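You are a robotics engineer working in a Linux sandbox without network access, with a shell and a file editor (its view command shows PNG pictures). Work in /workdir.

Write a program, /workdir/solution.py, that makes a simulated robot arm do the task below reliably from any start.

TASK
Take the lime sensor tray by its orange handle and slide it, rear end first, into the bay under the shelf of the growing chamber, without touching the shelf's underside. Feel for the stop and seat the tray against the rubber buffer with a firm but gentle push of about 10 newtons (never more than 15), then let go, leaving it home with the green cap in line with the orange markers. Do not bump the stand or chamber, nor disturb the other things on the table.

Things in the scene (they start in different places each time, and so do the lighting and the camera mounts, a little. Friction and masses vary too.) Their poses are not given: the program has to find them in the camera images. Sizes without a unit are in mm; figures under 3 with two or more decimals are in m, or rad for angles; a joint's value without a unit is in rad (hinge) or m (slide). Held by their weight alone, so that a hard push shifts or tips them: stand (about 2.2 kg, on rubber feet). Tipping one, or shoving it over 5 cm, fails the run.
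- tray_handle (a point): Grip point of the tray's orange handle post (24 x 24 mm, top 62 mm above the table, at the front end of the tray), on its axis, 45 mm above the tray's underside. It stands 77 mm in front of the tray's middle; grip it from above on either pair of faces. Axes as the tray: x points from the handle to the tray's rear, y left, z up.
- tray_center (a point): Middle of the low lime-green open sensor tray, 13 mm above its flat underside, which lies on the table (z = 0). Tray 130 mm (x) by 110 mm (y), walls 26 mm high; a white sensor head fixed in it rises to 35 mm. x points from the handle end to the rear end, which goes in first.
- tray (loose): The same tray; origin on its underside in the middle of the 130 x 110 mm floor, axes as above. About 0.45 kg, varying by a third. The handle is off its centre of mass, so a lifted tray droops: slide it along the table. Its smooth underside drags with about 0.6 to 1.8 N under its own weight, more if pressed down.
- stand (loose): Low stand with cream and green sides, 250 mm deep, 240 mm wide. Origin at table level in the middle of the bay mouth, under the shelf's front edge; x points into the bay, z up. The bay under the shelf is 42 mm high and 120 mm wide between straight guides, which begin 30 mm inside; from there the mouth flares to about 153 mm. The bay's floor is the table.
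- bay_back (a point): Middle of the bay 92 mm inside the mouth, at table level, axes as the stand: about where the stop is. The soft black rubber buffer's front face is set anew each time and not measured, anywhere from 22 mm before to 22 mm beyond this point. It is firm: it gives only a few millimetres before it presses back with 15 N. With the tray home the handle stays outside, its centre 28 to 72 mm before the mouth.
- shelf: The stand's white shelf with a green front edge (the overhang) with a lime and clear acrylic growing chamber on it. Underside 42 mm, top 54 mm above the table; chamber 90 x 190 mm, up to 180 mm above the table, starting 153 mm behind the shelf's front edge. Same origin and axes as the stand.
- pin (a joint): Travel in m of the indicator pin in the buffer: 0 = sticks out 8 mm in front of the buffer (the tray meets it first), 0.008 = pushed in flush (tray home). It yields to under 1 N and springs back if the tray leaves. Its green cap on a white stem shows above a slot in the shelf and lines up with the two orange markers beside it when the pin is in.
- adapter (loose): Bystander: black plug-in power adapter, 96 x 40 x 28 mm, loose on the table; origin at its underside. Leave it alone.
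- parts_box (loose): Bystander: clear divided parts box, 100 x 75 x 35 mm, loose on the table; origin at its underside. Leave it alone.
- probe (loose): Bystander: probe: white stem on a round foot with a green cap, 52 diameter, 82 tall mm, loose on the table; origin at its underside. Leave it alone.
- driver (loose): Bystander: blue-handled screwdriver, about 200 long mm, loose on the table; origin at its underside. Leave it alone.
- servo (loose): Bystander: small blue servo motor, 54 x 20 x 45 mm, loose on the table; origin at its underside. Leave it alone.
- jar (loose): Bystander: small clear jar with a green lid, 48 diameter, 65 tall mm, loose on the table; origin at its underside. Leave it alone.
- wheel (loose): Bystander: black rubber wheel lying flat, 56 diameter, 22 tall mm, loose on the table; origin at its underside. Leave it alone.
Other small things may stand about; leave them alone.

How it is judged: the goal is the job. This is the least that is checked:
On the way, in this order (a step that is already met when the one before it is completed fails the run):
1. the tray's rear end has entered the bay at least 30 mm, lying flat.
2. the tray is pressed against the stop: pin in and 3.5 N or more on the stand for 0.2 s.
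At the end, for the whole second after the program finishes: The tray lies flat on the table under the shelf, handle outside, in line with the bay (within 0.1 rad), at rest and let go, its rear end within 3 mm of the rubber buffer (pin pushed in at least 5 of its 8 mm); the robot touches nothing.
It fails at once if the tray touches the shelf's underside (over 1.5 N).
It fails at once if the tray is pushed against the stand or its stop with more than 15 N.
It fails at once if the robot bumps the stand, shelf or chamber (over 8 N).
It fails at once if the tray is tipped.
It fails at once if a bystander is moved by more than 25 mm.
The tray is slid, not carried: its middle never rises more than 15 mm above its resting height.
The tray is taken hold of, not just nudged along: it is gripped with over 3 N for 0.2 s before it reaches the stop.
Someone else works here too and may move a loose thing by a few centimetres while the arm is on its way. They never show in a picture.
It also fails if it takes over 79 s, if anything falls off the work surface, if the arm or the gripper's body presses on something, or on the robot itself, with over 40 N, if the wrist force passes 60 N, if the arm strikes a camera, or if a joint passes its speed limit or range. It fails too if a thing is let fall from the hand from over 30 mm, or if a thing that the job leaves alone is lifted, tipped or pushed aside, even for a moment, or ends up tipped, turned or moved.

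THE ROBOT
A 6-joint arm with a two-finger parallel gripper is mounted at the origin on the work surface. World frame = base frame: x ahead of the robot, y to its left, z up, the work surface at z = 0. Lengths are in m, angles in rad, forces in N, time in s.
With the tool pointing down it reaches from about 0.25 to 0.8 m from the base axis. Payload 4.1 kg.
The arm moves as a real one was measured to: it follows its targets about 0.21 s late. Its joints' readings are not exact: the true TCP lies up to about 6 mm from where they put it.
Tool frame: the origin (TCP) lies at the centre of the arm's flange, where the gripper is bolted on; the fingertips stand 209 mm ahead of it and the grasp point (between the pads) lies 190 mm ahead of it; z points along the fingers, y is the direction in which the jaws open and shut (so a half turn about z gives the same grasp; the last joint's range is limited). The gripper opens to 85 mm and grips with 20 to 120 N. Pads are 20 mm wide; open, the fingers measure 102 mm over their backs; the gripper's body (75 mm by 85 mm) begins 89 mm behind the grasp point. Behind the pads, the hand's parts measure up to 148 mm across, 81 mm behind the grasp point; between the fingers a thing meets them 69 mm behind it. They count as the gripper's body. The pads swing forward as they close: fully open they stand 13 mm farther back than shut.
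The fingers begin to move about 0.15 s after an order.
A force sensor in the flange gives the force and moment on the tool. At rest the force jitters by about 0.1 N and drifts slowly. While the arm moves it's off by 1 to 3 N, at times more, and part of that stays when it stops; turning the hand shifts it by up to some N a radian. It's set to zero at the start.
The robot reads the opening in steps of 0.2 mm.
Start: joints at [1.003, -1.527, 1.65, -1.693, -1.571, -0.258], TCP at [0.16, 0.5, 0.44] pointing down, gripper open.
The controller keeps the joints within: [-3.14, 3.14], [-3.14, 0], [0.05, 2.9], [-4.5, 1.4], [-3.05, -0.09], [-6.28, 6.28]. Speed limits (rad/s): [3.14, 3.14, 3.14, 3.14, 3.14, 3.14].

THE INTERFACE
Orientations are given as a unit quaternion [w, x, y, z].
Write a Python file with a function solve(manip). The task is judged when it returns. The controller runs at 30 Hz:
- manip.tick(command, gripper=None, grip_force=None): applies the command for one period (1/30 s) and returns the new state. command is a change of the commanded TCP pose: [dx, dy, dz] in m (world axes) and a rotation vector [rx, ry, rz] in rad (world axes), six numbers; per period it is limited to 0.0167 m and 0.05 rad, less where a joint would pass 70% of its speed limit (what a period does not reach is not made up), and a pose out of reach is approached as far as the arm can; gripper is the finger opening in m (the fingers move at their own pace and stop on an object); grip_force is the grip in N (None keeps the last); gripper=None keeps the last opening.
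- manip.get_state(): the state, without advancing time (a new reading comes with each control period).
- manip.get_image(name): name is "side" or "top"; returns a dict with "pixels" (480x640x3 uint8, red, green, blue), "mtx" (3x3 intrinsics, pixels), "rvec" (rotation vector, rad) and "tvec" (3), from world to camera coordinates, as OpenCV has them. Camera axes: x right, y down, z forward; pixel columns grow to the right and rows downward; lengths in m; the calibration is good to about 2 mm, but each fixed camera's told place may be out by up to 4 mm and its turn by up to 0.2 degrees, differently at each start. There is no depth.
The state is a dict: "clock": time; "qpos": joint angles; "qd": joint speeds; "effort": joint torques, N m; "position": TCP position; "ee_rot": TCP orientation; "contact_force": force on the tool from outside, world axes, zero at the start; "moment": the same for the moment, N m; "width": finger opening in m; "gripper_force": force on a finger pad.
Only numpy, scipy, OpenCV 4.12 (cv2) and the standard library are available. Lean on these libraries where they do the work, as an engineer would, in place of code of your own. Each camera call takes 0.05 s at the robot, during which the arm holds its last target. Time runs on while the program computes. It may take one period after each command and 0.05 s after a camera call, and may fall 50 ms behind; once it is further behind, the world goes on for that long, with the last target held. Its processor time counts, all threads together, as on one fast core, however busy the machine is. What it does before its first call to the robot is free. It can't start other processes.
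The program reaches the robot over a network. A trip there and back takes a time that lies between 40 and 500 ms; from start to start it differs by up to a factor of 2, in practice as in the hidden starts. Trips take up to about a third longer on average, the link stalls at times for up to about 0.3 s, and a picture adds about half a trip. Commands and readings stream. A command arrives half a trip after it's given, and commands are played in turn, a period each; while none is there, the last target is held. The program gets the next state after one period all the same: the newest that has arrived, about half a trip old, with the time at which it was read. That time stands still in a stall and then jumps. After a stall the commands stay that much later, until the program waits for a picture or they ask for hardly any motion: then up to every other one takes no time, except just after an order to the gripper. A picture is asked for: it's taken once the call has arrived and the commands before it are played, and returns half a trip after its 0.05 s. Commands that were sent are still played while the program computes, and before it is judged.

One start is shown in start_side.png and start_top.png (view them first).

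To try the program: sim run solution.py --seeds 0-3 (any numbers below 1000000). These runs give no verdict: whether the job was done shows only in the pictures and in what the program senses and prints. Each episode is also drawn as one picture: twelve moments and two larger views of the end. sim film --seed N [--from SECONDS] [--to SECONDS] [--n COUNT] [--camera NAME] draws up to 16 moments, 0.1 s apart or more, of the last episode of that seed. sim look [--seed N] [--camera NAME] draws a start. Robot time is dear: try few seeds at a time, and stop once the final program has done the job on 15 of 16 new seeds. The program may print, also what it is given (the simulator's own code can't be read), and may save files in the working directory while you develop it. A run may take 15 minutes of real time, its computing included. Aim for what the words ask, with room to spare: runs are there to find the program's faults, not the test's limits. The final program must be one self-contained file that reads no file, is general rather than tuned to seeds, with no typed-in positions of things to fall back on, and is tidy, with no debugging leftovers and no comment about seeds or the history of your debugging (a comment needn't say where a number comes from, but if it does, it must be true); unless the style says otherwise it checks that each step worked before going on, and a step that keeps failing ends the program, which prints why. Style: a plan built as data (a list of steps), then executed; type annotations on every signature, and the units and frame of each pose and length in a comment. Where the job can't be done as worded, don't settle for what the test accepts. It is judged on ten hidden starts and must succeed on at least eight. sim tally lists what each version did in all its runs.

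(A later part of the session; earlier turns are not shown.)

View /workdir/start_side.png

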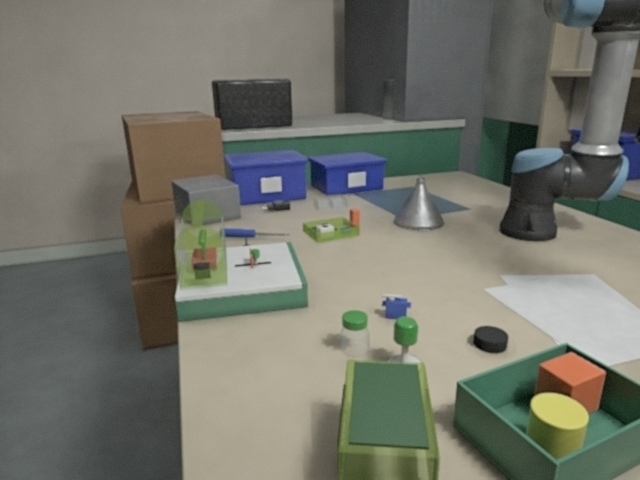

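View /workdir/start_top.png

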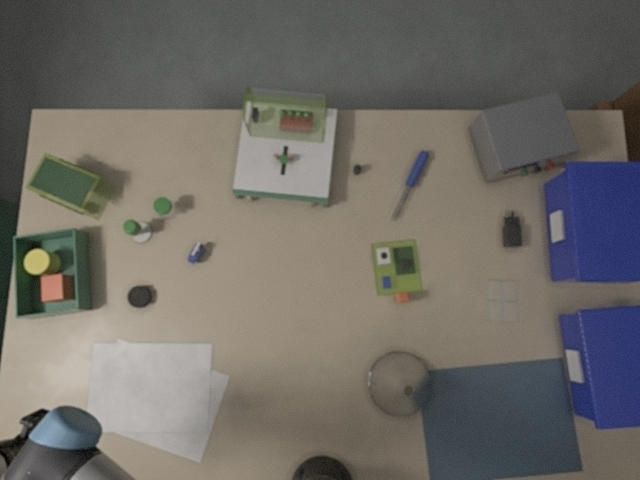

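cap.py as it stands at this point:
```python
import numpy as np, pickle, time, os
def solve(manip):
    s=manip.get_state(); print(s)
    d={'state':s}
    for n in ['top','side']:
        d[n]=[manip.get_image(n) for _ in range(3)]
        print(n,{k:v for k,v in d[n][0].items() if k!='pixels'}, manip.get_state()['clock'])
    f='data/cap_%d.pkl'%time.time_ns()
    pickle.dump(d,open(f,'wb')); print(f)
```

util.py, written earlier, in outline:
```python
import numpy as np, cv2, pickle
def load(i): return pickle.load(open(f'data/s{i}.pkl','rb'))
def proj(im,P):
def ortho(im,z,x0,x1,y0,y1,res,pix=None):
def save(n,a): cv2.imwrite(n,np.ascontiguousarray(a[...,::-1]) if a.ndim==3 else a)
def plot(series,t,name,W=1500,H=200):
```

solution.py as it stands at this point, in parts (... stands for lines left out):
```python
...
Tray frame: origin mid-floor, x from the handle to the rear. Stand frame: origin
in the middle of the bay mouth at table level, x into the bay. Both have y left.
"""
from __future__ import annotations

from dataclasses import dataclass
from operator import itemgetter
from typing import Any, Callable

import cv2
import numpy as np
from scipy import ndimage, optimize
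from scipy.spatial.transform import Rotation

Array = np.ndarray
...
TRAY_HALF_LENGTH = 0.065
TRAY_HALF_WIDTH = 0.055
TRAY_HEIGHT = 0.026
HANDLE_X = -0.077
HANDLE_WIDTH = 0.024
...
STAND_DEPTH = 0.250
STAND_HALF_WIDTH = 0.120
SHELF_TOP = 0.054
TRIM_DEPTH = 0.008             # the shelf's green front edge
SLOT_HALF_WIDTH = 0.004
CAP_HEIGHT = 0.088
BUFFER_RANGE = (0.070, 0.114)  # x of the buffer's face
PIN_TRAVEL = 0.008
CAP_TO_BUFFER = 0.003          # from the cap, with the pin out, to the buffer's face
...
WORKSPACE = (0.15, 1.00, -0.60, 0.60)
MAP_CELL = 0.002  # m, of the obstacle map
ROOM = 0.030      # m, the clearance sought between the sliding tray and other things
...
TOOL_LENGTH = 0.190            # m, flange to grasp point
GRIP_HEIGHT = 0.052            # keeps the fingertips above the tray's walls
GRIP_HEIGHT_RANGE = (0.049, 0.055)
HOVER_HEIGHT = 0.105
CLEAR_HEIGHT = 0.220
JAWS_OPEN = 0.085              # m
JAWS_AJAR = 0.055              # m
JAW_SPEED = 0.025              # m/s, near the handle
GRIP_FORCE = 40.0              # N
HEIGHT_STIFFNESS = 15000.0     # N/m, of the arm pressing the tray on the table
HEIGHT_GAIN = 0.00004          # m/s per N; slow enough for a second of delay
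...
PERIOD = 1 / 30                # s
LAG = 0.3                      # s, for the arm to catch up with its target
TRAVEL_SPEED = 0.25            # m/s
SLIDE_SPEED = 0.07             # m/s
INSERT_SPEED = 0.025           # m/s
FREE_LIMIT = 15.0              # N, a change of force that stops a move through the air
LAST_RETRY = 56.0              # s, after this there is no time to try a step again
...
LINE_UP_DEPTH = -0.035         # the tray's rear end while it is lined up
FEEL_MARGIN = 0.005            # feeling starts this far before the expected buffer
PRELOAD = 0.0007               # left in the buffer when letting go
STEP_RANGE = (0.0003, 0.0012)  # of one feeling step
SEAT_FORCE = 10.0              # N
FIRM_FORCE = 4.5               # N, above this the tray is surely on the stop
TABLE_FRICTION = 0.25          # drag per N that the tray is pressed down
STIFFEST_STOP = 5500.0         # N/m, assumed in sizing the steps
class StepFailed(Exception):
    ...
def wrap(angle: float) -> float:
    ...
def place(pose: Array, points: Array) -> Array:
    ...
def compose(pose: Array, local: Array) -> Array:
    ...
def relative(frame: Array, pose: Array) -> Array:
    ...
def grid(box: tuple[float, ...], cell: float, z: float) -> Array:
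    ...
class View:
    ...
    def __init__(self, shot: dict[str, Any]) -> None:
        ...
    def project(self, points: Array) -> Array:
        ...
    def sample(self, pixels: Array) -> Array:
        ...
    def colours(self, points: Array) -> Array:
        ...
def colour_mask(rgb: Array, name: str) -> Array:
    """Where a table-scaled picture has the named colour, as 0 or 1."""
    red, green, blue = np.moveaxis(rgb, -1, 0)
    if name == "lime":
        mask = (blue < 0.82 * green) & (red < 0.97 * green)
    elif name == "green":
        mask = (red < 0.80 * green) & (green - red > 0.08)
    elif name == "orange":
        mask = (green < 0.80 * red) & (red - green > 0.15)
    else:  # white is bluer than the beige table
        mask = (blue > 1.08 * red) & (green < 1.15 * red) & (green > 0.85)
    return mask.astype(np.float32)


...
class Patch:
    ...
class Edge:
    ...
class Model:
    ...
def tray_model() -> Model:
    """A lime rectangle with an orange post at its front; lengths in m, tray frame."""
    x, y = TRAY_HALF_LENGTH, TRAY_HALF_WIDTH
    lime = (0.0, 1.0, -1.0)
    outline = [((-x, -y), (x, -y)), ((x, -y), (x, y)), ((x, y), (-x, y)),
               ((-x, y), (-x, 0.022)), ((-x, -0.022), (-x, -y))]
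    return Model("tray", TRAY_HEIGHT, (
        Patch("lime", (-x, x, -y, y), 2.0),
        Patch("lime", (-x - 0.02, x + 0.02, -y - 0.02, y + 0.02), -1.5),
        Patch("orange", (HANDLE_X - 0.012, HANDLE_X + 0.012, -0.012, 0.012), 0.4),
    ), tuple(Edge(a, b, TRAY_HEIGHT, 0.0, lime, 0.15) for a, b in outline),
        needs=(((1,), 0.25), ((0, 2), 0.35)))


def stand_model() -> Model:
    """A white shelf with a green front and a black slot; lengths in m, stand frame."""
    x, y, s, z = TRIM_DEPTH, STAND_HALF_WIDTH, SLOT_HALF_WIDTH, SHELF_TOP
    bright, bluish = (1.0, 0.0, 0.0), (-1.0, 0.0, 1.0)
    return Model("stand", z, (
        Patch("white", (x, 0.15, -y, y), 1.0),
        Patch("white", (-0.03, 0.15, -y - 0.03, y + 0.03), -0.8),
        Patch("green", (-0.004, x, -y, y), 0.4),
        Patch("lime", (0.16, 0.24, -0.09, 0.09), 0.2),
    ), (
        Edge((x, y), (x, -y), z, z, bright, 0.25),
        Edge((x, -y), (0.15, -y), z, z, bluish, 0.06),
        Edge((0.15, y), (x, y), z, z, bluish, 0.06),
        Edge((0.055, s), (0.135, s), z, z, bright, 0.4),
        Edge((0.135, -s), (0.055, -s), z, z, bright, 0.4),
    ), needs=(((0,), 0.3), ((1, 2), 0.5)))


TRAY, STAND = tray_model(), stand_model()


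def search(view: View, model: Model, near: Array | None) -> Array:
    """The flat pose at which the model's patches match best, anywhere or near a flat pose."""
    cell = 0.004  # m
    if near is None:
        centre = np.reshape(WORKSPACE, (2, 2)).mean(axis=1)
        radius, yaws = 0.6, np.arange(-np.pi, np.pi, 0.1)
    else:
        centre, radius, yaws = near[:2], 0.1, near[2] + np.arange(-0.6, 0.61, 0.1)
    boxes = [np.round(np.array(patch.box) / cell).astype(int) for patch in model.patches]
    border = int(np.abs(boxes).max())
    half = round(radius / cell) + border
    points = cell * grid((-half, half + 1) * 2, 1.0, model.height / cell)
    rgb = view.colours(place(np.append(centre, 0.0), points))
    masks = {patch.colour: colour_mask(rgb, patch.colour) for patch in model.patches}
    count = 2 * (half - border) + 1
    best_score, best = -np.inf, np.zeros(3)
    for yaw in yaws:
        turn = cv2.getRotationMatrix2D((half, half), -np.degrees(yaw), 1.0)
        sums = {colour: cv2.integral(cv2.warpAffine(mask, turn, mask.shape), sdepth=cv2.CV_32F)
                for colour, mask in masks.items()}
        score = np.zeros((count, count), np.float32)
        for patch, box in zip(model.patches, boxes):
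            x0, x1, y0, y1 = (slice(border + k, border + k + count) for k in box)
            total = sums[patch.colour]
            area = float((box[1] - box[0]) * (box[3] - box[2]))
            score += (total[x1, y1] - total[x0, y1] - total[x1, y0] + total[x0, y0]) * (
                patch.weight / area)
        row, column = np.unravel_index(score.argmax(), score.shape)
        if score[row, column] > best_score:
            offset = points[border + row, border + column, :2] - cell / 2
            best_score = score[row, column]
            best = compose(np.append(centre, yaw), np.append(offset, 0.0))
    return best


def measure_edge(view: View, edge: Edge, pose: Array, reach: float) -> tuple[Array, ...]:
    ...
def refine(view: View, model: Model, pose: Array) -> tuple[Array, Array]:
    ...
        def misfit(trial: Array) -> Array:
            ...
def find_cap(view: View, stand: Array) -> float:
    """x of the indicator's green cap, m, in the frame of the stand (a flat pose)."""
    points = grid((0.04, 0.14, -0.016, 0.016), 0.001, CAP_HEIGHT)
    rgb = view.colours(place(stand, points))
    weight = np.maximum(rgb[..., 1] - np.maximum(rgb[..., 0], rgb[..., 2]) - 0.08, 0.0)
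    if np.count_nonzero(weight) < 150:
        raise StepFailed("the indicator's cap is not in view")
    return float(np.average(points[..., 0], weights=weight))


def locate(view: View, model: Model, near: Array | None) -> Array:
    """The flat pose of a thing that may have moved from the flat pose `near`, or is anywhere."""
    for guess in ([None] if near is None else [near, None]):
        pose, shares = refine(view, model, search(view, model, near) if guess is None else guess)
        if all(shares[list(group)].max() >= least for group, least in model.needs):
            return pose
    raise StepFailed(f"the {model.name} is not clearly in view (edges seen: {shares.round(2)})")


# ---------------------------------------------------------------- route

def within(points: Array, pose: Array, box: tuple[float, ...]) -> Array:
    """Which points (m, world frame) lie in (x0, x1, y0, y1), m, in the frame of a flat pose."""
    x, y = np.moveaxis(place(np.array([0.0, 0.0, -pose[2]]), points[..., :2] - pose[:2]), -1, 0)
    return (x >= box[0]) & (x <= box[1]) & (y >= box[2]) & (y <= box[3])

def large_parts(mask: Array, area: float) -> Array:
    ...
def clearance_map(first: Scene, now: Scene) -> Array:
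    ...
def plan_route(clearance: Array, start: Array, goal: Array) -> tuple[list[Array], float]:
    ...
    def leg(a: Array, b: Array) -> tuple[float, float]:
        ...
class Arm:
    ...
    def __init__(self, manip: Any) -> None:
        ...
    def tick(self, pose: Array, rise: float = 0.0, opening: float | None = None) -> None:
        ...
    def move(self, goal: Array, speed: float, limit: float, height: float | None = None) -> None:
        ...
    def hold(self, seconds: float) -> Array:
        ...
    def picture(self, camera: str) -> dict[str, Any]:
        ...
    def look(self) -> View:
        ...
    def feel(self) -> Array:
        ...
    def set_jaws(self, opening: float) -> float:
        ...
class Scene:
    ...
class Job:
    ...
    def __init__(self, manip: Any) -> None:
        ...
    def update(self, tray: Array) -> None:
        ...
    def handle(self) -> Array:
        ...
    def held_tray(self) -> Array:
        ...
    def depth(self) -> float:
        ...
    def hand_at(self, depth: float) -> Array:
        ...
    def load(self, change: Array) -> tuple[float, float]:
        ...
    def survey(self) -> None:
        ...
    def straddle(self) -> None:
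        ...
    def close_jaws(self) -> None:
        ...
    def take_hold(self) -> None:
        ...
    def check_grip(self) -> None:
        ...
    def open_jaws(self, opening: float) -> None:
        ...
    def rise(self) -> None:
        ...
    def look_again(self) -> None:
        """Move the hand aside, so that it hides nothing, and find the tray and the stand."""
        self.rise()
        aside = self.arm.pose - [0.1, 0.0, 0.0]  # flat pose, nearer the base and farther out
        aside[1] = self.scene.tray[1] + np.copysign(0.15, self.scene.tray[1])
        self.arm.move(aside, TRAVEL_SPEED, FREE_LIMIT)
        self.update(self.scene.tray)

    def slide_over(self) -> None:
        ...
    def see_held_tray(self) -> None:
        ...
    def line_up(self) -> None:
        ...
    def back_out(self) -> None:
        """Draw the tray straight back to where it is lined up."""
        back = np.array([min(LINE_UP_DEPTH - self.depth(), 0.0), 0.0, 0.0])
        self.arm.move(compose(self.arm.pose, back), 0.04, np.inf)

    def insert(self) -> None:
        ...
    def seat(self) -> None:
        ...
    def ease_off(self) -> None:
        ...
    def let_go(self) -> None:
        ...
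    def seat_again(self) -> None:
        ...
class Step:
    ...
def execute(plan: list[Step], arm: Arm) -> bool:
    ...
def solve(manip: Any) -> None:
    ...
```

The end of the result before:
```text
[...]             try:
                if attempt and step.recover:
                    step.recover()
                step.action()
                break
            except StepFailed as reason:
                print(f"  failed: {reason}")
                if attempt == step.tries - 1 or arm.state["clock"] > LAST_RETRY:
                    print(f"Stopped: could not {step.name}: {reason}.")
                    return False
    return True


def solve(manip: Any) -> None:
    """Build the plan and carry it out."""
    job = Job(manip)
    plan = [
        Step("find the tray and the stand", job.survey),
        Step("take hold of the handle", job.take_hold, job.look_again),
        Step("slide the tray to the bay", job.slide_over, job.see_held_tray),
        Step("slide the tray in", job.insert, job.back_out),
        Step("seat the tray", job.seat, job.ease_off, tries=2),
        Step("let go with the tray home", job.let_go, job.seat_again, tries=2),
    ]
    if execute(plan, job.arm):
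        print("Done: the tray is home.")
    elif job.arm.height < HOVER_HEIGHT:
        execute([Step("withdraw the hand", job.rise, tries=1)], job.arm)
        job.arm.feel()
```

```bash
cd /workdir; python3 - <<'E'
s=open('solution.py').read()
a='''        back = np.array([min(LINE_UP_DEPTH - self.depth(), 0.0), 0.0, 0.0])
        self.arm.move(compose(self.arm.pose, back), 0.04, np.inf)
'''
assert a in s
s=s.replace(a,'''        if self.depth() > LINE_UP_DEPTH:
            self.arm.move(self.hand_at(LINE_UP_DEPTH), 0.04, np.inf)
''')
s=s.replace("# flat pose, nearer the base and farther out","# flat pose, back and off to the side")
open('solution.py','w').write(s)
E
sim run solution.py --seeds 100-103
```

```text
seed 100: ran (40.11 s, 0.43 s of it while the program computed)
  peaks (forces smoothed over 0.04 s; joint_speed as a share of its limit): {'wrist_N': 14.09, 'joint_speed': 0.33}
  printed:
      0.0 s  find the tray and the stand
      0.3 s  take hold of the handle
     11.4 s  slide the tray to the bay
      least clearance on the route 30 mm
     19.0 s  slide the tray in
      tray +3.4 mm and -0.029 rad from the bay's axis
      tray +0.3 mm and +0.003 rad from the bay's axis
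     25.5 s  seat the tray
      held 7.6 N; buffer -0.4 mm from expected
      the stand began to slide, so the push was not raised to 10 N
     33.5 s  let go with the tray home
      pin in by 7.3 mm; stand moved 0.5 mm
    Done: the tray is home.
seed 101: ran (37.29 s, 0.42 s of it while the program computed)
  peaks (forces smoothed over 0.04 s; joint_speed as a share of its limit): {'wrist_N': 15.31, 'joint_speed': 0.34}
  printed:
      0.0 s  find the tray and the stand
      0.3 s  take hold of the handle
     11.2 s  slide the tray to the bay
      least clearance on the route 34 mm
     15.6 s  slide the tray in
      tray -0.4 mm and -0.011 rad from the bay's axis
     22.1 s  seat the tray
      held 8.4 N; buffer -0.4 mm from expected
      the stand began to slide, so the push was not raised to 10 N
     30.5 s  let go with the tray home
      pin in by 7.3 mm; stand moved 0.4 mm
    Done: the tray is home.
seed 102: ran (3.78 s, 1.2 s of it while the program computed)
  peaks (forces smoothed over 0.04 s; joint_speed as a share of its limit): {'wrist_N': 0.03, 'joint_speed': 0.0}
  printed:
      0.0 s  find the tray and the stand
      failed: the stand is not clearly in view (edges seen: [1.   0.   0.25 0.   0.  ])
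      0.3 s  find the tray and the stand
      failed: the stand is not clearly in view (edges seen: [1.  0.  0.2 0.  0. ])
      1.2 s  find the tray and the stand
      failed: the stand is not clearly in view (edges seen: [1.   0.   0.23 0.   0.  ])
    Stopped: could not find the tray and the stand: the stand is not clearly in view (edges seen: [1.   0.   0.23 0.   0.  ]).
seed 103: ran (38.33 s, 0.42 s of it while the program computed)
  peaks (forces smoothed over 0.04 s; joint_speed as a share of its limit): {'wrist_N': 14.47, 'joint_speed': 0.34}; upsets: ['tray was moved 18 mm at 3.9 s']
  printed:
      0.0 s  find the tray and the stand
      0.3 s  take hold of the handle
     11.6 s  slide the tray to the bay
      least clearance on the route 34 mm
     18.2 s  slide the tray in
      tray -0.9 mm and +0.003 rad from the bay's axis
     23.9 s  seat the tray
      held 7.3 N; buffer +0.4 mm from expected
      the stand began to slide, so the push was not raised to 10 N
     31.9 s  let go with the tray home
      pin in by 8.5 mm; stand moved 0.5 mm
    Done: the tray is home.
seed 100 drawn, picture: /workdir/pics/film_24_100.png
seed 101 drawn, picture: /workdir/pics/film_24_101.png
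seed 102 drawn, picture: /workdir/pics/film_24_102.png
seed 103 drawn, picture: /workdir/pics/film_24_103.png
4 run
```

```bash
cd /workdir; cat > cap.py <<'E'
import pickle, time
def solve(manip):
    f='data/top_%d.pkl'%time.time_ns(); pickle.dump(manip.get_image('top'),open(f,'wb')); print(f)
E
sim run cap.py --seeds 102 | grep data; sim run cap.py --seeds 10-41 | grep -c data
cat > t4.py <<'E'
from util import *
from solution import *
import glob
np.set_printoptions(precision=3,suppress=True,linewidth=200)
for i,f in enumerate(sorted(glob.glob('data/top_*'))):
    v=View(pickle.load(open(f,'rb'))); o=[]; P=[]
    for m in (TRAY,STAND):
        p0=search(v,m,None); p,q=refine(v,m,p0); o+=[p,p0-p,q.round(2)]; P.append(p)
    try:
        sc=Scene(v,*P); room=plan_route(clearance_map(sc,sc),compose(P[0],np.array([HANDLE_X,0,0])),compose(P[1],np.array([-.177,0,0])))[1]
        o+=[round(find_cap(v,P[1]),4),round(room,3)]
    except StepFailed as e: o.append(e)
    print(i,*o)
    if i==0:
        c=v.colours(grid(WORKSPACE,.002,.054))[::-1,::-1]
        save('a.png',np.vstack([np.hstack([np.clip(c*150,0,255),np.dstack([colour_mask(c,n) for n in('white','green','lime')])*255])]).astype(np.uint8))
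E
python3 t4.py
```

View /workdir/a.png

```text
    data/top_1799223236938666129.pkl
32
0 [ 0.579 -0.237  0.067] [-0.001  0.004  0.092] [1.   0.94 0.95 1.   1.  ] [ 1.019 -0.495 -3.141] [ 0.014 -0.007 -0.   ] [1.   0.   0.18 0.   0.  ] the indicator's cap is not in view
1 [ 0.546 -0.266 -0.387] [0.001 0.002 0.045] [1. 1. 1. 1. 1.] [ 0.657  0.176 -0.13 ] [-0.002  0.001 -0.011] [1.   0.98 1.   0.65 0.78] 0.0665 0.028
2 [ 0.528 -0.18  -0.371] [-0.002  0.     0.029] [1.   1.   0.68 1.   1.  ] [ 0.646  0.124 -0.187] [ 0.001 -0.003  0.045] [1.   1.   1.   0.65 0.74] 0.095 0.034
3 [ 0.533 -0.173 -0.503] [-0.001  0.002  0.062] [0.95 0.76 0.98 1.   1.  ] [ 0.702  0.168 -0.096] [ 0.     0.002 -0.046] [1.   1.   1.   0.65 0.65] 0.0984 0.034
4 [ 0.561 -0.28   0.343] [-0.004  0.002  0.015] [1. 1. 1. 1. 1.] [ 0.701  0.093 -0.142] [-0.001  0.     0.   ] [1.   1.   1.   0.65 0.65] 0.072 0.034
5 [ 0.57  -0.226  0.218] [-0.004  0.002  0.04 ] [1. 1. 1. 1. 1.] [0.69  0.114 0.146] [-0.002 -0.001  0.012] [1.   1.   1.   0.61 0.74] 0.0989 0.032
6 [ 0.565 -0.278 -0.156] [0.    0.005 0.115] [1. 1. 1. 1. 1.] [  91.538 -620.553   -2.392] [-91.314 621.109   0.85 ] [0.   0.05 0.43 0.   0.  ] the indicator's cap is not in view
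7 [ 0.533 -0.245  0.111] [-0.002  0.001  0.047] [1. 1. 1. 1. 1.] [ 0.689  0.092 -0.053] [-0.     0.001  0.011] [1.   1.   1.   0.65 0.7 ] 0.0881 0.031
8 [ 0.565 -0.3    0.357] [-0.002  0.002  0.102] [1.   1.   1.   0.88 1.  ] [ 0.673  0.114 -0.062] [ 0.001 -0.004  0.02 ] [1.   1.   1.   0.61 0.74] 0.103 0.032
9 [ 0.552 -0.206 -0.289] [-0.001 -0.001  0.048] [1. 1. 1. 1. 1.] [ 0.686  0.085 -0.125] [ 0.001  0.002 -0.017] [1.   1.   1.   0.61 0.74] 0.0953 0.034
10 [ 0.55  -0.204  0.042] [-0.001 -0.     0.016] [1. 1. 1. 1. 1.] [ 0.672  0.173 -0.174] [-0.002 -0.003  0.032] [1.   1.   1.   0.61 0.74] 0.085 0.028
11 [ 0.712  0.618 -2.142] [0. 0. 0.] [0. 0. 0. 0. 0.] [0.66  0.118 0.008] [-0.002  0.005 -0.05 ] [1.   1.   1.   0.61 0.74] 0.0994 0.0
12 [ 0.574 -0.168 -0.392] [-0.001  0.001  0.05 ] [1.   1.   0.95 1.   1.  ] [ 0.218  0.539 -1.482] [-0.004  0.017  0.04 ] [0.01 0.07 0.41 0.   0.  ] the indicator's cap is not in view
13 [ 0.556 -0.174  0.335] [-0.004  0.001  0.024] [1.   0.97 1.   1.   1.  ] [0.665 0.09  0.059] [-0.001  0.001 -0.   ] [1.   1.   1.   0.61 0.65] 0.0832 0.026
14 [ 0.558 -0.193  0.276] [-0.002  0.     0.082] [1.  1.  0.9 1.  1. ] [0.67  0.144 0.185] [-0.003  0.002 -0.026] [1.   1.   1.   0.65 0.7 ] 0.0883 0.032
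15 [ 0.517 -0.274  0.289] [-0.     0.002  0.069] [0.95 1.   1.   1.   1.  ] [ 0.648  0.07  -0.051] [-0.    -0.003  0.009] [1.   1.   1.   0.61 0.65] 0.0765 0.034
16 [ 0.562 -0.22  -0.411] [0.001 0.001 0.07 ] [0.75 0.97 1.   1.   1.  ] [0.659 0.12  0.002] [-0.    -0.005  0.056] [1.   1.   1.   0.65 0.65] 0.0731 0.036
17 [ 0.58  -0.228 -0.337] [ 0.001 -0.001 -0.005] [1.   0.82 1.   1.   1.  ] [0.668 0.096 0.081] [-0.    -0.    -0.023] [1.   1.   1.   0.65 0.65] 0.097 0.028
18 [ 0.523 -0.254  0.452] [-0.004  0.002  0.007] [1. 1. 1. 1. 1.] [ 0.692  0.171 -0.185] [-0.002 -0.003  0.044] [1.   1.   1.   0.65 0.65] 0.1064 0.028
19 [ 0.573 -0.262  0.337] [-0.001  0.002  0.022] [1.   1.   1.   0.62 1.  ] [ 0.677  0.068 -0.038] [-0.001  0.002 -0.004] [1.   1.   1.   0.61 0.65] 0.0745 0.03
20 [ 0.531 -0.296 -0.117] [-0.002  0.004  0.075] [1.   0.94 1.   1.   1.  ] [ 0.645  0.126 -0.093] [-0.001  0.004 -0.049] [1.   1.   1.   0.65 0.65] 0.0753 0.03
21 [ 0.572 -0.261  0.462] [-0.001  0.002 -0.003] [1. 1. 1. 1. 1.] [0.65  0.16  0.056] [ 0.002 -0.001  0.002] [1.   1.   1.   0.61 0.74] 0.0823 0.031
22 [ 0.58  -0.294 -0.321] [-0.001  0.003  0.08 ] [1. 1. 1. 1. 1.] [ 0.703  0.078 -0.011] [ 0.002  0.003 -0.03 ] [1.   1.   1.   0.57 0.7 ] 0.0978 0.03
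23 [ 0.574 -0.167  0.172] [-0.004  0.003  0.087] [1. 1. 1. 1. 1.] [ 0.652  0.139 -0.07 ] [-0.001  0.     0.029] [1.  1.  1.  0.7 0.7] 0.1093 0.028
24 [ 0.565 -0.253  0.038] [-0.002  0.002  0.021] [1. 1. 1. 1. 1.] [ 0.669  0.132 -0.1  ] [ 0.     0.002 -0.042] [1.   1.   1.   0.65 0.78] 0.0966 0.032
25 [ 0.56  -0.202  0.399] [-0.003 -0.001  0.06 ] [0.95 1.   1.   1.   1.  ] [0.643 0.161 0.063] [ 0.001  0.001 -0.004] [1.   1.   1.   0.43 0.7 ] 0.0894 0.032
26 [ 0.572 -0.237  0.376] [-0.003  0.     0.083] [0.98 1.   1.   1.   1.  ] [ 0.651  0.11  -0.039] [-0.001  0.001 -0.002] [1.   1.   1.   0.57 0.65] 0.1053 0.03
27 [ 0.528 -0.3    0.406] [-0.004  0.001  0.052] [1.   0.97 1.   1.   1.  ] [0.664 0.122 0.178] [-0.002  0.003 -0.019] [1.   1.   1.   0.61 0.61] 0.1019 0.034
28 [ 0.549 -0.242 -0.434] [0.003 0.002 0.092] [1. 1. 1. 1. 1.] [0.688 0.143 0.082] [ 0.001  0.002 -0.024] [1.   1.   1.   0.65 0.65] 0.0895 0.03
29 [ 0.598 -0.292 -0.003] [-0.     0.003  0.062] [1.   0.94 1.   1.   1.  ] [0.676 0.1   0.052] [-0.    -0.     0.006] [1.   1.   1.   0.61 0.7 ] 0.1053 0.034
30 [ 0.567 -0.198 -0.271] [-0.001  0.001  0.03 ] [1. 1. 1. 1. 1.] [ 0.673  0.128 -0.077] [-0.002 -0.002  0.035] [1.   1.   1.   0.65 0.74] 0.1081 0.03
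31 [ 0.572 -0.182 -0.161] [-0.001 -0.001  0.02 ] [1.   0.85 1.   1.   1.  ] [ 0.683  0.142 -0.176] [-0.001 -0.002  0.034] [1.  1.  1.  0.7 0.7] 0.0758 0.03
32 [ 0.582 -0.255  0.099] [-0.002  0.002  0.059] [0.35 0.76 1.   1.   1.  ] [0.696 0.155 0.131] [-0.001 -0.004  0.028] [1.   0.98 1.   0.57 0.65] 0.0803 0.008
```

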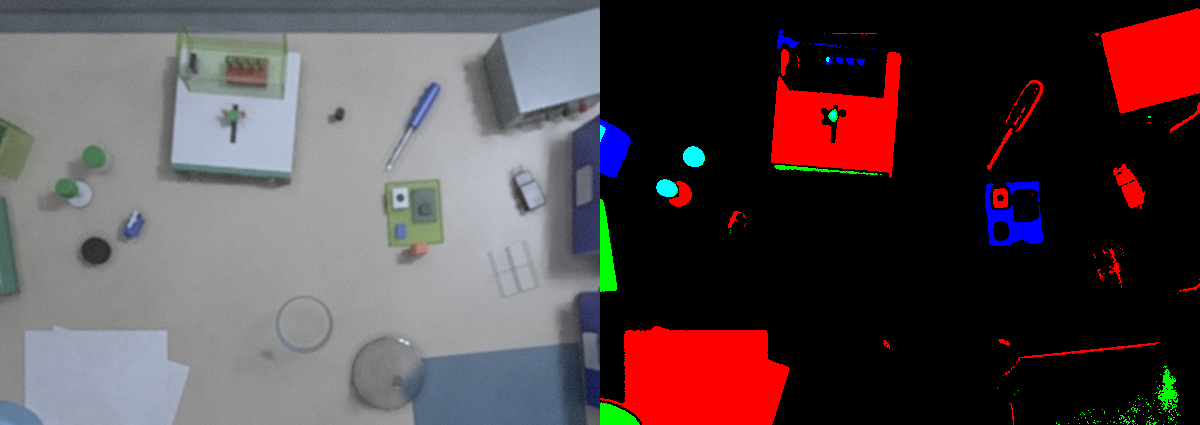

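```bash
cd /workdir; cat > t5.py <<'E'
from util import *
from solution import *
import glob
F=sorted(glob.glob('data/top_*')); o=[]
for i in (6,11,12,32):
    v=View(pickle.load(open(F[i],'rb')))
    c=v.colours(grid(WORKSPACE,.002,.03))[::-1,::-1]
    o.append(np.hstack([np.clip(c*150,0,255),np.dstack([np.maximum(colour_mask(c,n),colour_mask(c,'orange')) for n in('white','green','lime')])*255]))
save('a.png',np.vstack(o).astype(np.uint8))
E
python3 t5.py
```

View /workdir/a.png

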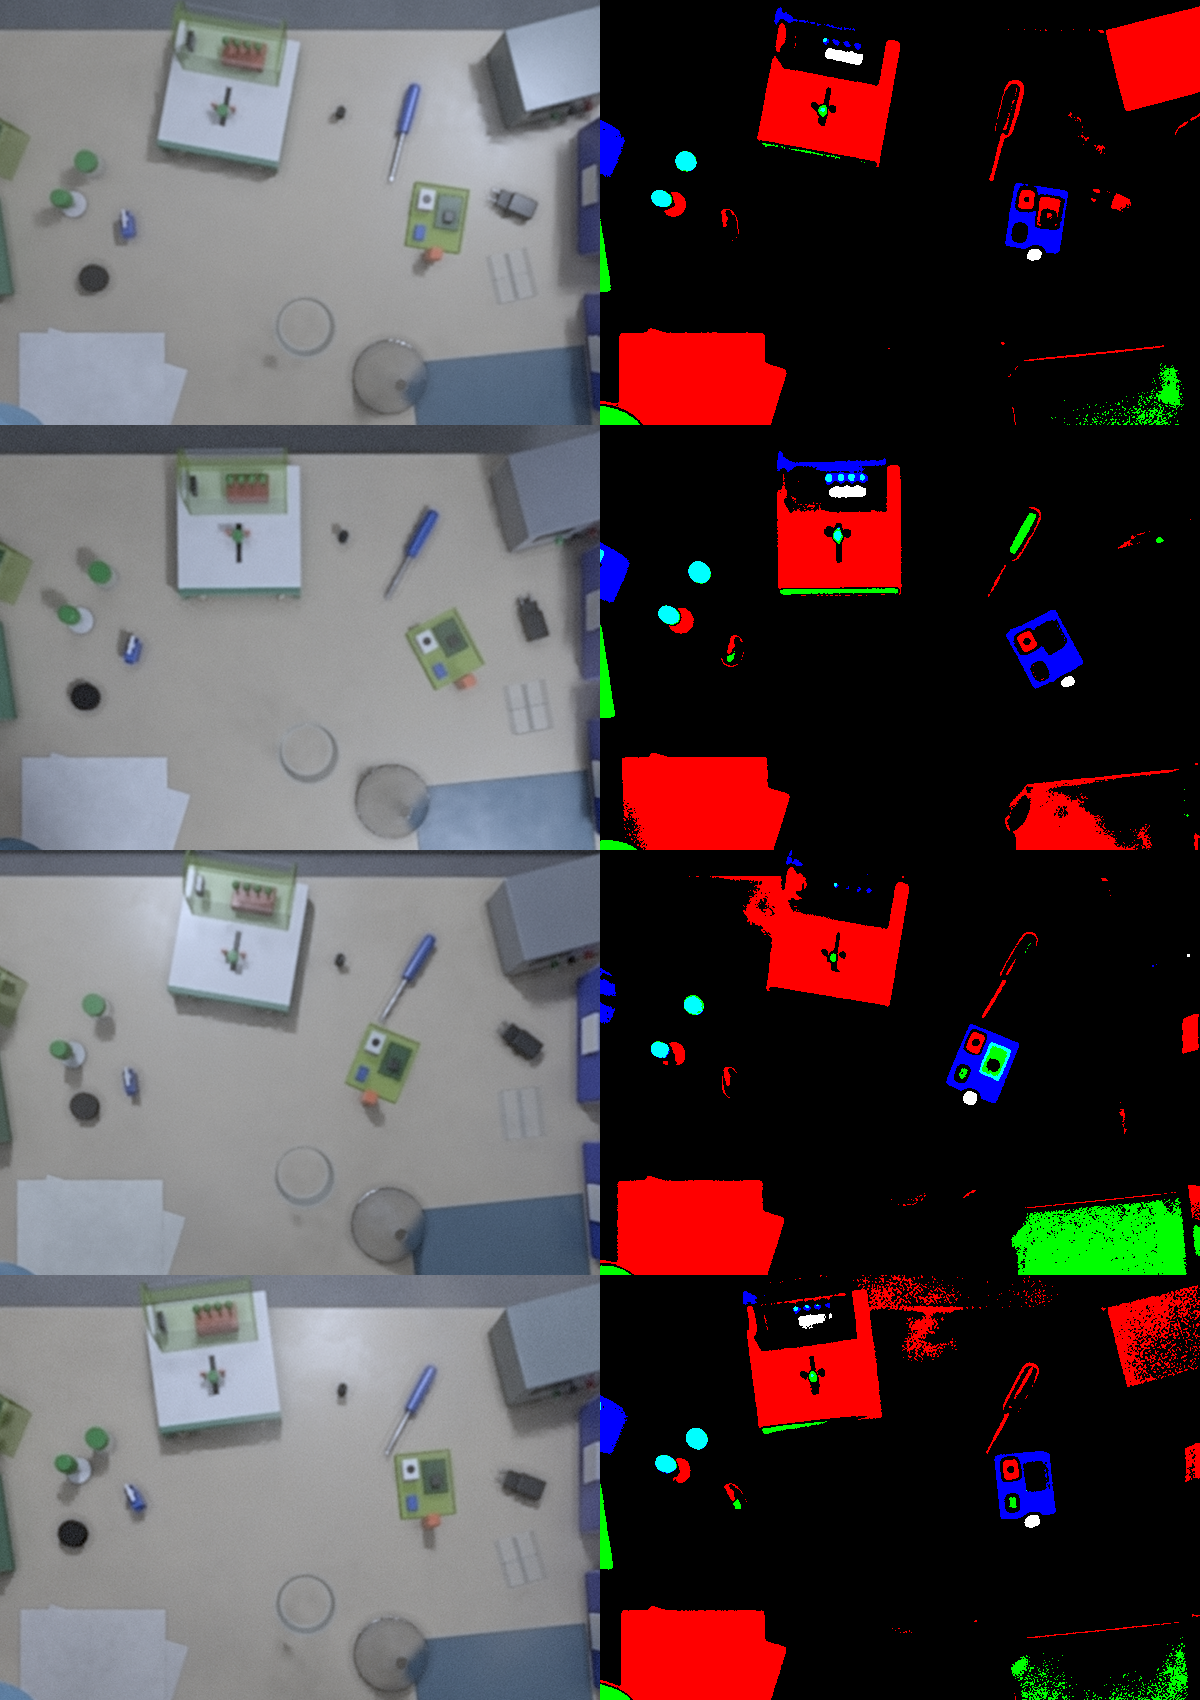

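```bash
cd /workdir; python3 - <<'E'
s=open('solution.py').read()
def r(a,b):
    global s
    assert a in s,a
    s=s.replace(a,b)
r("mask = (blue < 0.82 * green) & (red < 0.97 * green)","mask = (green - blue > 0.08) & (green > red)")
r("mask = (red < 0.80 * green) & (green - red > 0.08)","mask = (green - red > 0.07) & (green > blue - 0.02)")
r("mask = (green < 0.80 * red) & (red - green > 0.15)","mask = red - green > 0.12")
r('''near: Array | None) -> Array:
    """The flat pose at which the model's patches match best, anywhere or near a flat pose."""''','''near: Array | None) -> list[Array]:
    """Flat poses at which the model's patches match, best first, anywhere or near a flat pose."""''')
r("    best_score, best = -np.inf, np.zeros(3)\n","    matches = []\n")
r('''        if score[row, column] > best_score:
            offset = points[border + row, border + column, :2] - cell / 2
            best_score = score[row, column]
            best = compose(np.append(centre, yaw), np.append(offset, 0.0))
    return best
''','''        offset = np.append(points[border + row, border + column, :2] - cell / 2, 0.0)
        matches.append((score[row, column], compose(np.append(centre, yaw), offset)))
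    return [pose for _, pose in sorted(matches, key=itemgetter(0), reverse=True)]
''')
a=s.index("    for guess in ([None]"); b=s.index("# ---------------------------------------------------------------- route")
s=s[:a]+'''    def guesses() -> Iterator[Array]:
        """Flat poses to try: where it was, then the best matches of a search."""
        if near is not None:
            yield near
        yield from search(view, model, near)[:20]

    for guess in guesses():
        pose, shares = refine(view, model, guess)
        if all(shares[list(group)].max() >= least for group, least in model.needs):
            return pose
    raise StepFailed(f"the {model.name} is not clearly in view")


'''+s[b:]
r("Any, Callable","Any, Callable, Iterator")
r("z, z, bright, 0.4)","z, z, bright, 0.25)")
r("((1, 2), 0.5)))","((1, 2), 0.5), ((3, 4), 0.25)))")
r('Patch("orange", (HANDLE_X - 0.012, HANDLE_X + 0.012, -0.012, 0.012), 0.4)','Patch("orange", (HANDLE_X - 0.012, HANDLE_X + 0.012, -0.012, 0.012), 0.8)')
r('Patch("green", (-0.004, x, -y, y), 0.4)','Patch("green", (-0.004, x, -y, y), 0.6)')
r('0.09, 0.09), 0.2)','0.09, 0.09), 0.5)')
open('solution.py','w').write(s)
E
cat > t4.py <<'E'
from util import *
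from solution import *
import glob,t2
np.set_printoptions(precision=3,suppress=True,linewidth=200)
ims=[pickle.load(open(f,'rb')) for f in sorted(glob.glob('data/top_*'))]+[load(i)['top'][0] for i in range(8)]
R=[];O=[]
for i,im in enumerate(ims):
    v=View(im); o=[]; P=[]
    for m in (TRAY,STAND):
        c=search(v,m,None); p=locate(v,m,None); q=refine(v,m,p)[1]
        o+=[p,[k for k,x in enumerate(c[:20]) if np.abs(relative(p,x)*[1,1,.1]).max()<.015][:3],q.round(2)]; P.append(p)
    res=[]
    for e in TRAY.edges:
        pt,px,n,s=measure_edge(v,e,P[0],2.); res.append(np.median(np.sum((px-v.project(place(P[0],pt)))*n,1)))
    R.append(res)
    sc=Scene(v,*P); room=plan_route(clearance_map(sc,sc),compose(P[0],np.array([HANDLE_X,0,0])),compose(P[1],np.array([-.177,0,0])))[1]
    o+=[round(find_cap(v,P[1]),4),round(room,3)]
    print(i,*o)
    if i in(12,32,6): O.append(t2.show(sc,sc))
print(np.mean(R,0),np.std(R,0),R[32]); save('a.png',np.hstack(O))
E
python3 t4.py
```

View /workdir/a.png

```text
0 [ 0.579 -0.237  0.067] [0, 1, 3] [1.   0.94 0.98 1.   1.  ] [ 0.656  0.137 -0.08 ] [0, 1] [1.   1.   1.   0.52 0.83] 0.1017 0.032
1 [ 0.546 -0.266 -0.387] [0, 1, 2] [1. 1. 1. 1. 1.] [ 0.657  0.176 -0.13 ] [0, 1, 2] [1.   0.98 1.   0.65 1.  ] 0.0665 0.028
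2 [ 0.528 -0.18  -0.371] [0, 1, 2] [1.   1.   0.68 1.   1.  ] [ 0.646  0.124 -0.187] [0, 1] [1.   1.   1.   0.65 0.91] 0.095 0.034
3 [ 0.533 -0.173 -0.503] [0, 1, 3] [0.95 0.76 0.98 1.   1.  ] [ 0.702  0.168 -0.096] [0, 1] [1.   1.   1.   0.65 0.7 ] 0.0984 0.034
4 [ 0.561 -0.28   0.343] [0, 1, 2] [1. 1. 1. 1. 1.] [ 0.701  0.093 -0.142] [0, 1, 2] [1.   1.   1.   0.65 0.65] 0.072 0.034
5 [ 0.57  -0.226  0.218] [0, 1, 2] [1. 1. 1. 1. 1.] [0.69  0.114 0.146] [0, 1, 3] [1.   1.   1.   0.61 0.78] 0.0989 0.032
6 [ 0.565 -0.278 -0.156] [0, 1, 3] [1. 1. 1. 1. 1.] [ 0.684  0.161 -0.181] [0, 1, 7] [1.   1.   1.   0.48 0.96] 0.077 0.034
0.03352610922848042 0.28507942300000266 0.07907354700000013
7 [ 0.533 -0.245  0.111] [0, 1, 2] [1. 1. 1. 1. 1.] [ 0.689  0.092 -0.053] [0, 1, 3] [1.   1.   1.   0.65 0.74] 0.0881 0.031
8 [ 0.565 -0.3    0.357] [0, 1, 3] [1.   1.   1.   0.88 1.  ] [ 0.673  0.114 -0.062] [0, 1, 4] [1.   1.   1.   0.61 0.91] 0.103 0.032
9 [ 0.552 -0.206 -0.289] [0, 1, 2] [1. 1. 1. 1. 1.] [ 0.686  0.085 -0.125] [0, 1, 2] [1.   1.   1.   0.65 0.87] 0.0953 0.034
10 [ 0.55  -0.204  0.042] [0, 1, 2] [1. 1. 1. 1. 1.] [ 0.672  0.173 -0.174] [0, 1] [1.   1.   1.   0.61 0.74] 0.085 0.028
11 [ 0.553 -0.295  0.487] [0, 2] [0.7  0.82 0.92 1.   1.  ] [0.66  0.118 0.008] [0, 1] [1.   1.   1.   0.61 0.78] 0.0994 0.026
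Traceback (most recent call last):
  File "/workdir/t4.py", line 17, in <module>
    o+=[round(find_cap(v,P[1]),4),round(room,3)]
              ~~~~~~~~^^^^^^^^
  File "/workdir/solution.py", line 311, in find_cap
    raise StepFailed("the indicator's cap is not in view")
solution.StepFailed: the indicator's cap is not in view
```

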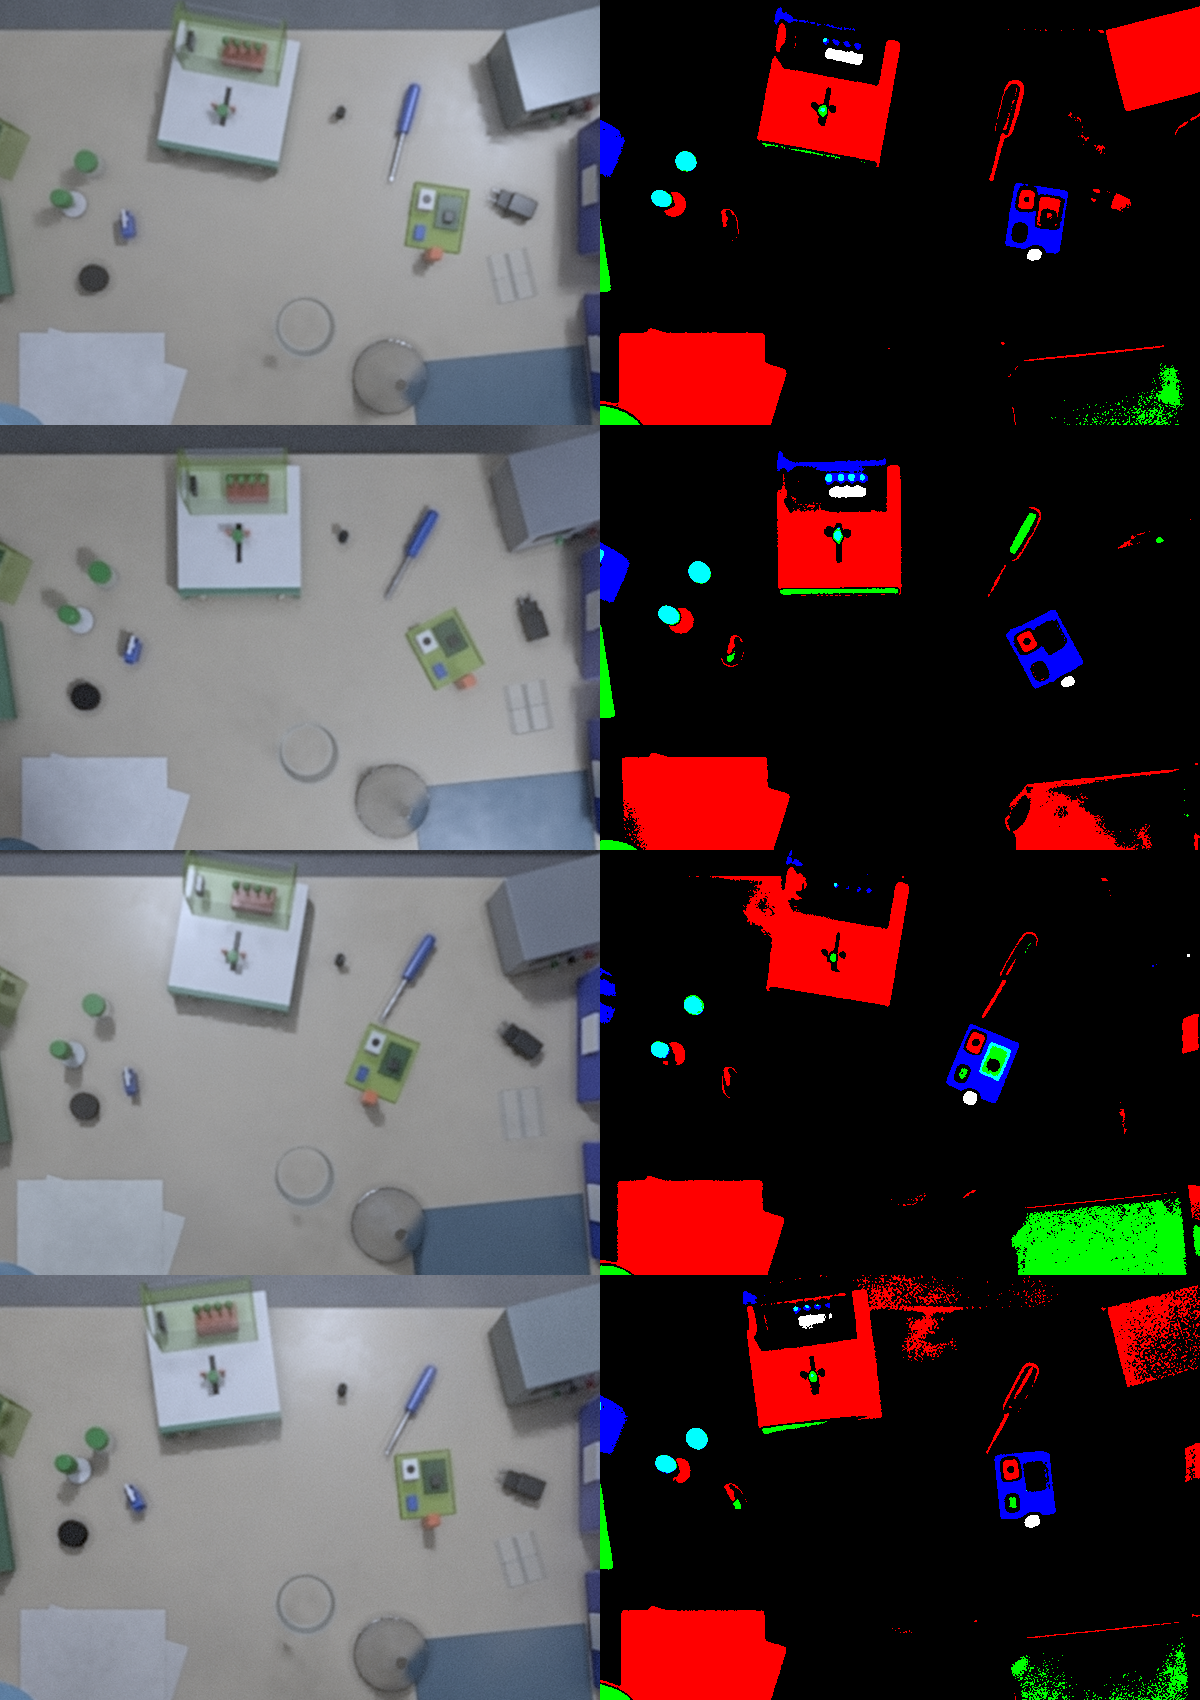

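```bash
cd /workdir; python3 - <<'E'
s=open('solution.py').read()
a=s.index("    rgb = view.colours(place(stand, points))\n    weight"); b=s.index("def locate")
s=s[:a]+'''    # This mix is about zero on the orange markers; glare lowers it on the cap.
    green = cv2.GaussianBlur(view.colours(place(stand, points)) @ [-0.2, 1.0, -0.8], (0, 0), 2.0)
    shelf = np.median(green)
    if green.max() - shelf < 0.1:
        raise StepFailed("the indicator's cap is not in view")
    weight = np.maximum(green - (green.max() + shelf) / 2, 0.0)
    return float(np.average(points[..., 0], weights=weight))


'''+s[b:]
open('solution.py','w').write(s)
E
python3 t4.py | tail -n +12
cat > t6.py <<'E'
from util import *
from solution import *
import glob
for f in sorted(glob.glob('data/run_*'))[1:]:
    d,S=run(f); T=[View(x[3]) for x in d['images'] if x[0]=='top']; st=locate(T[0],STAND,None); o=[]
    for v in T:
        s=locate(v,STAND,st); o.append(round(find_cap(v,s)*1000,1))
    P=grid((0.04,0.14,-0.016,0.016),0.001,CAP_HEIGHT); c=T[0].colours(place(st,P)); w=np.maximum(c[...,1]-np.maximum(c[...,0],c[...,2])-.08,0)
    print(f,o,'old',round(np.average(P[...,0],weights=w)*1000,1))
E
python3 t6.py
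```

View /workdir/a.png

```text
10 [ 0.55  -0.204  0.042] [0, 1, 2] [1. 1. 1. 1. 1.] [ 0.672  0.173 -0.174] [0, 1] [1.   1.   1.   0.61 0.74] 0.0849 0.028
11 [ 0.553 -0.295  0.487] [0, 2] [0.7  0.82 0.92 1.   1.  ] [0.66  0.118 0.008] [0, 1] [1.   1.   1.   0.61 0.78] 0.0994 0.026
12 [ 0.574 -0.168 -0.391] [0, 1, 2] [1.   1.   0.98 1.   1.  ] [ 0.694  0.14  -0.166] [0, 3, 7] [1.   1.   1.   0.04 0.74] 0.073 0.029
0.02863564212655271 0.2574786039999992 0.03173713400000011
13 [ 0.556 -0.174  0.335] [0, 1, 2] [1.   0.97 1.   1.   1.  ] [0.665 0.09  0.059] [0, 1, 2] [1.   1.   1.   0.61 0.7 ] 0.0833 0.026
14 [ 0.558 -0.193  0.276] [0, 1, 3] [1.  1.  0.9 1.  1. ] [0.67  0.144 0.185] [0, 1, 3] [1.   1.   1.   0.65 0.78] 0.0884 0.032
15 [ 0.517 -0.274  0.289] [0, 2, 4] [0.95 1.   0.98 1.   1.  ] [ 0.648  0.07  -0.051] [0, 2, 9] [1.   1.   1.   0.61 0.65] 0.0763 0.034
16 [ 0.562 -0.22  -0.411] [0, 1, 3] [0.78 0.97 1.   1.   1.  ] [0.659 0.12  0.002] [0, 1, 4] [1.   1.   1.   0.65 0.74] 0.073 0.036
17 [ 0.58  -0.228 -0.337] [0, 1, 3] [1.   0.82 1.   1.   1.  ] [0.668 0.096 0.081] [0, 1, 2] [1.   1.   1.   0.65 0.65] 0.0968 0.028
18 [ 0.523 -0.254  0.452] [0, 1, 3] [1. 1. 1. 1. 1.] [ 0.692  0.171 -0.185] [0, 1] [1.   1.   1.   0.65 0.7 ] 0.1064 0.028
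19 [ 0.573 -0.262  0.337] [0, 1, 3] [1.   1.   1.   0.62 1.  ] [ 0.677  0.068 -0.038] [0, 1, 2] [1.   1.   1.   0.61 0.74] 0.0747 0.03
20 [ 0.531 -0.296 -0.117] [0, 1, 3] [1.   0.94 1.   1.   1.  ] [ 0.645  0.126 -0.093] [0, 1] [1.   1.   1.   0.7  0.65] 0.0752 0.03
21 [ 0.572 -0.261  0.462] [0, 1, 3] [1. 1. 1. 1. 1.] [0.65  0.16  0.056] [0, 1, 3] [1.   1.   1.   0.65 0.91] 0.0822 0.031
22 [ 0.58  -0.294 -0.321] [0, 1, 3] [1. 1. 1. 1. 1.] [ 0.703  0.078 -0.011] [0, 1, 3] [1.   1.   1.   0.57 0.7 ] 0.0976 0.03
23 [ 0.574 -0.167  0.172] [0, 1, 2] [1. 1. 1. 1. 1.] [ 0.652  0.139 -0.07 ] [0, 1] [1.   1.   1.   0.7  0.78] 0.1092 0.028
24 [ 0.565 -0.253  0.038] [0, 1, 2] [1. 1. 1. 1. 1.] [ 0.669  0.132 -0.1  ] [0, 1, 4] [1.   1.   1.   0.65 0.78] 0.0964 0.032
25 [ 0.56  -0.202  0.399] [0, 2, 5] [0.95 1.   1.   1.   1.  ] [0.643 0.161 0.063] [0, 1, 2] [1.   1.   1.   0.43 0.83] 0.0891 0.032
26 [ 0.572 -0.237  0.376] [0, 2, 4] [0.98 1.   1.   1.   1.  ] [ 0.651  0.11  -0.039] [0, 1, 4] [1.   1.   1.   0.57 0.83] 0.1052 0.03
27 [ 0.528 -0.3    0.406] [0, 2, 4] [1.   0.97 1.   1.   1.  ] [0.664 0.122 0.178] [0, 1, 4] [1.   1.   1.   0.61 0.65] 0.1017 0.034
28 [ 0.549 -0.242 -0.434] [0, 1, 3] [1. 1. 1. 1. 1.] [0.688 0.143 0.082] [0, 1, 7] [1.   1.   1.   0.65 0.74] 0.0894 0.03
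29 [ 0.598 -0.292 -0.003] [0, 1, 4] [1.   0.94 1.   1.   1.  ] [0.676 0.1   0.052] [0, 1, 3] [1.   1.   1.   0.65 0.78] 0.1052 0.034
30 [ 0.567 -0.198 -0.271] [0, 1, 2] [1. 1. 1. 1. 1.] [ 0.673  0.128 -0.077] [0, 1] [1.   1.   1.   0.65 0.87] 0.1079 0.03
31 [ 0.572 -0.182 -0.161] [0, 1, 2] [1.   0.85 1.   1.   1.  ] [ 0.683  0.142 -0.176] [0, 1] [1.   1.   1.   0.7  0.78] 0.0756 0.03
32 [ 0.582 -0.255  0.099] [0, 2, 4] [0.38 0.73 1.   1.   1.  ] [0.696 0.155 0.13 ] [0, 1, 8] [1.   0.98 1.   0.57 0.74] 0.0802 0.008
0.008 0.17939364500000465 0.034107156999994004
33 [ 0.551 -0.248 -0.279] [0, 1, 2] [1. 1. 1. 1. 1.] [0.669 0.134 0.036] [0, 1, 3] [1.   1.   1.   0.7  0.74] 0.084 0.028
34 [ 0.54  -0.24  -0.092] [0, 1, 2] [1.   0.94 1.   1.   1.  ] [0.669 0.18  0.179] [0, 1, 2] [1.   1.   1.   0.65 0.7 ] 0.0674 0.034
35 [ 0.564 -0.212  0.017] [0, 1, 2] [1.   0.97 1.   1.   1.  ] [0.674 0.168 0.129] [0, 1] [1.   1.   1.   0.65 0.7 ] 0.0882 0.026
36 [ 0.528 -0.246 -0.34 ] [0, 1, 2] [1. 1. 1. 1. 1.] [0.649 0.094 0.034] [0, 1] [1.   1.   1.   0.7  0.78] 0.0784 0.034
37 [ 0.567 -0.248 -0.329] [0, 1, 3] [1.   0.94 1.   1.   1.  ] [ 0.698  0.127 -0.17 ] [0, 1, 3] [1.   1.   1.   0.65 0.96] 0.0864 0.03
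38 [ 0.523 -0.25  -0.458] [0, 1, 2] [1. 1. 1. 1. 1.] [ 0.691  0.158 -0.089] [0, 1] [1.   1.   1.   0.65 0.78] 0.1003 0.034
39 [ 0.586 -0.293  0.309] [0, 1, 2] [1.   0.91 1.   1.   1.  ] [0.661 0.156 0.198] [0, 1, 4] [1.   1.   1.   0.65 0.65] 0.0704 0.034
40 [ 0.545 -0.187  0.321] [0, 1, 2] [1. 1. 1. 1. 1.] [ 0.681  0.167 -0.108] [0, 1, 7] [1.   1.   1.   0.3  0.91] 0.0803 0.032
[-0.004  0.025  0.031 -0.042  0.071] [0.108 0.079 0.132 0.173 0.125] [np.float64(0.10246997913159071), np.float64(0.07376093797003537), np.float64(0.09349179355648088), np.float64(0.14399922068492102), np.float64(0.09621711102994004)]
data/run_2601640599.pkl [67.5, 67.6, 67.6, 67.6, 67.5, 67.5, 74.7] old 67.7
data/run_2765050126.pkl [100.3, 100.4, 100.4, 100.4, 100.4, 100.4] old 100.5
data/run_2766702658.pkl [78.3, 78.3, 78.4, 78.3, 78.3, 78.3, 78.3, 83.6, 86.5] old 78.3
data/run_2775102364.pkl [88.2, 88.2, 88.2, 88.3, 88.4, 88.3, 88.4] old 88.3
data/run_2787485633.pkl [86.5, 86.1, 85.9, 85.8, 85.8, 85.9, 85.8, 86.1] old 86.7
data/run_2912847570.pkl [100.3, 100.3, 100.4, 100.4, 100.4, 100.4, 107.6] old 100.5
data/run_2917767912.pkl [86.5, 86.0, 85.9, 85.8, 85.9, 85.8, 93.5] old 86.7
data/run_2921596551.pkl [70.4, 70.7, 70.7, 70.7, 70.7, 70.8, 70.7, 70.7, 78.0] old 70.6
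data/run_2926669526.pkl [80.4, 80.5, 80.3, 80.3, 80.5, 80.6, 80.5, 87.9] old 80.2
data/run_3010750594.pkl [100.3, 100.3, 100.4, 100.4, 100.4, 100.4, 107.6] old 100.5
data/run_3145218167.pkl [85.8, 85.8, 85.9, 85.8, 85.7, 85.8, 85.8, 85.8, 85.8, 85.8, 85.8, 85.7, 85.7, 93.4] old 85.9
```

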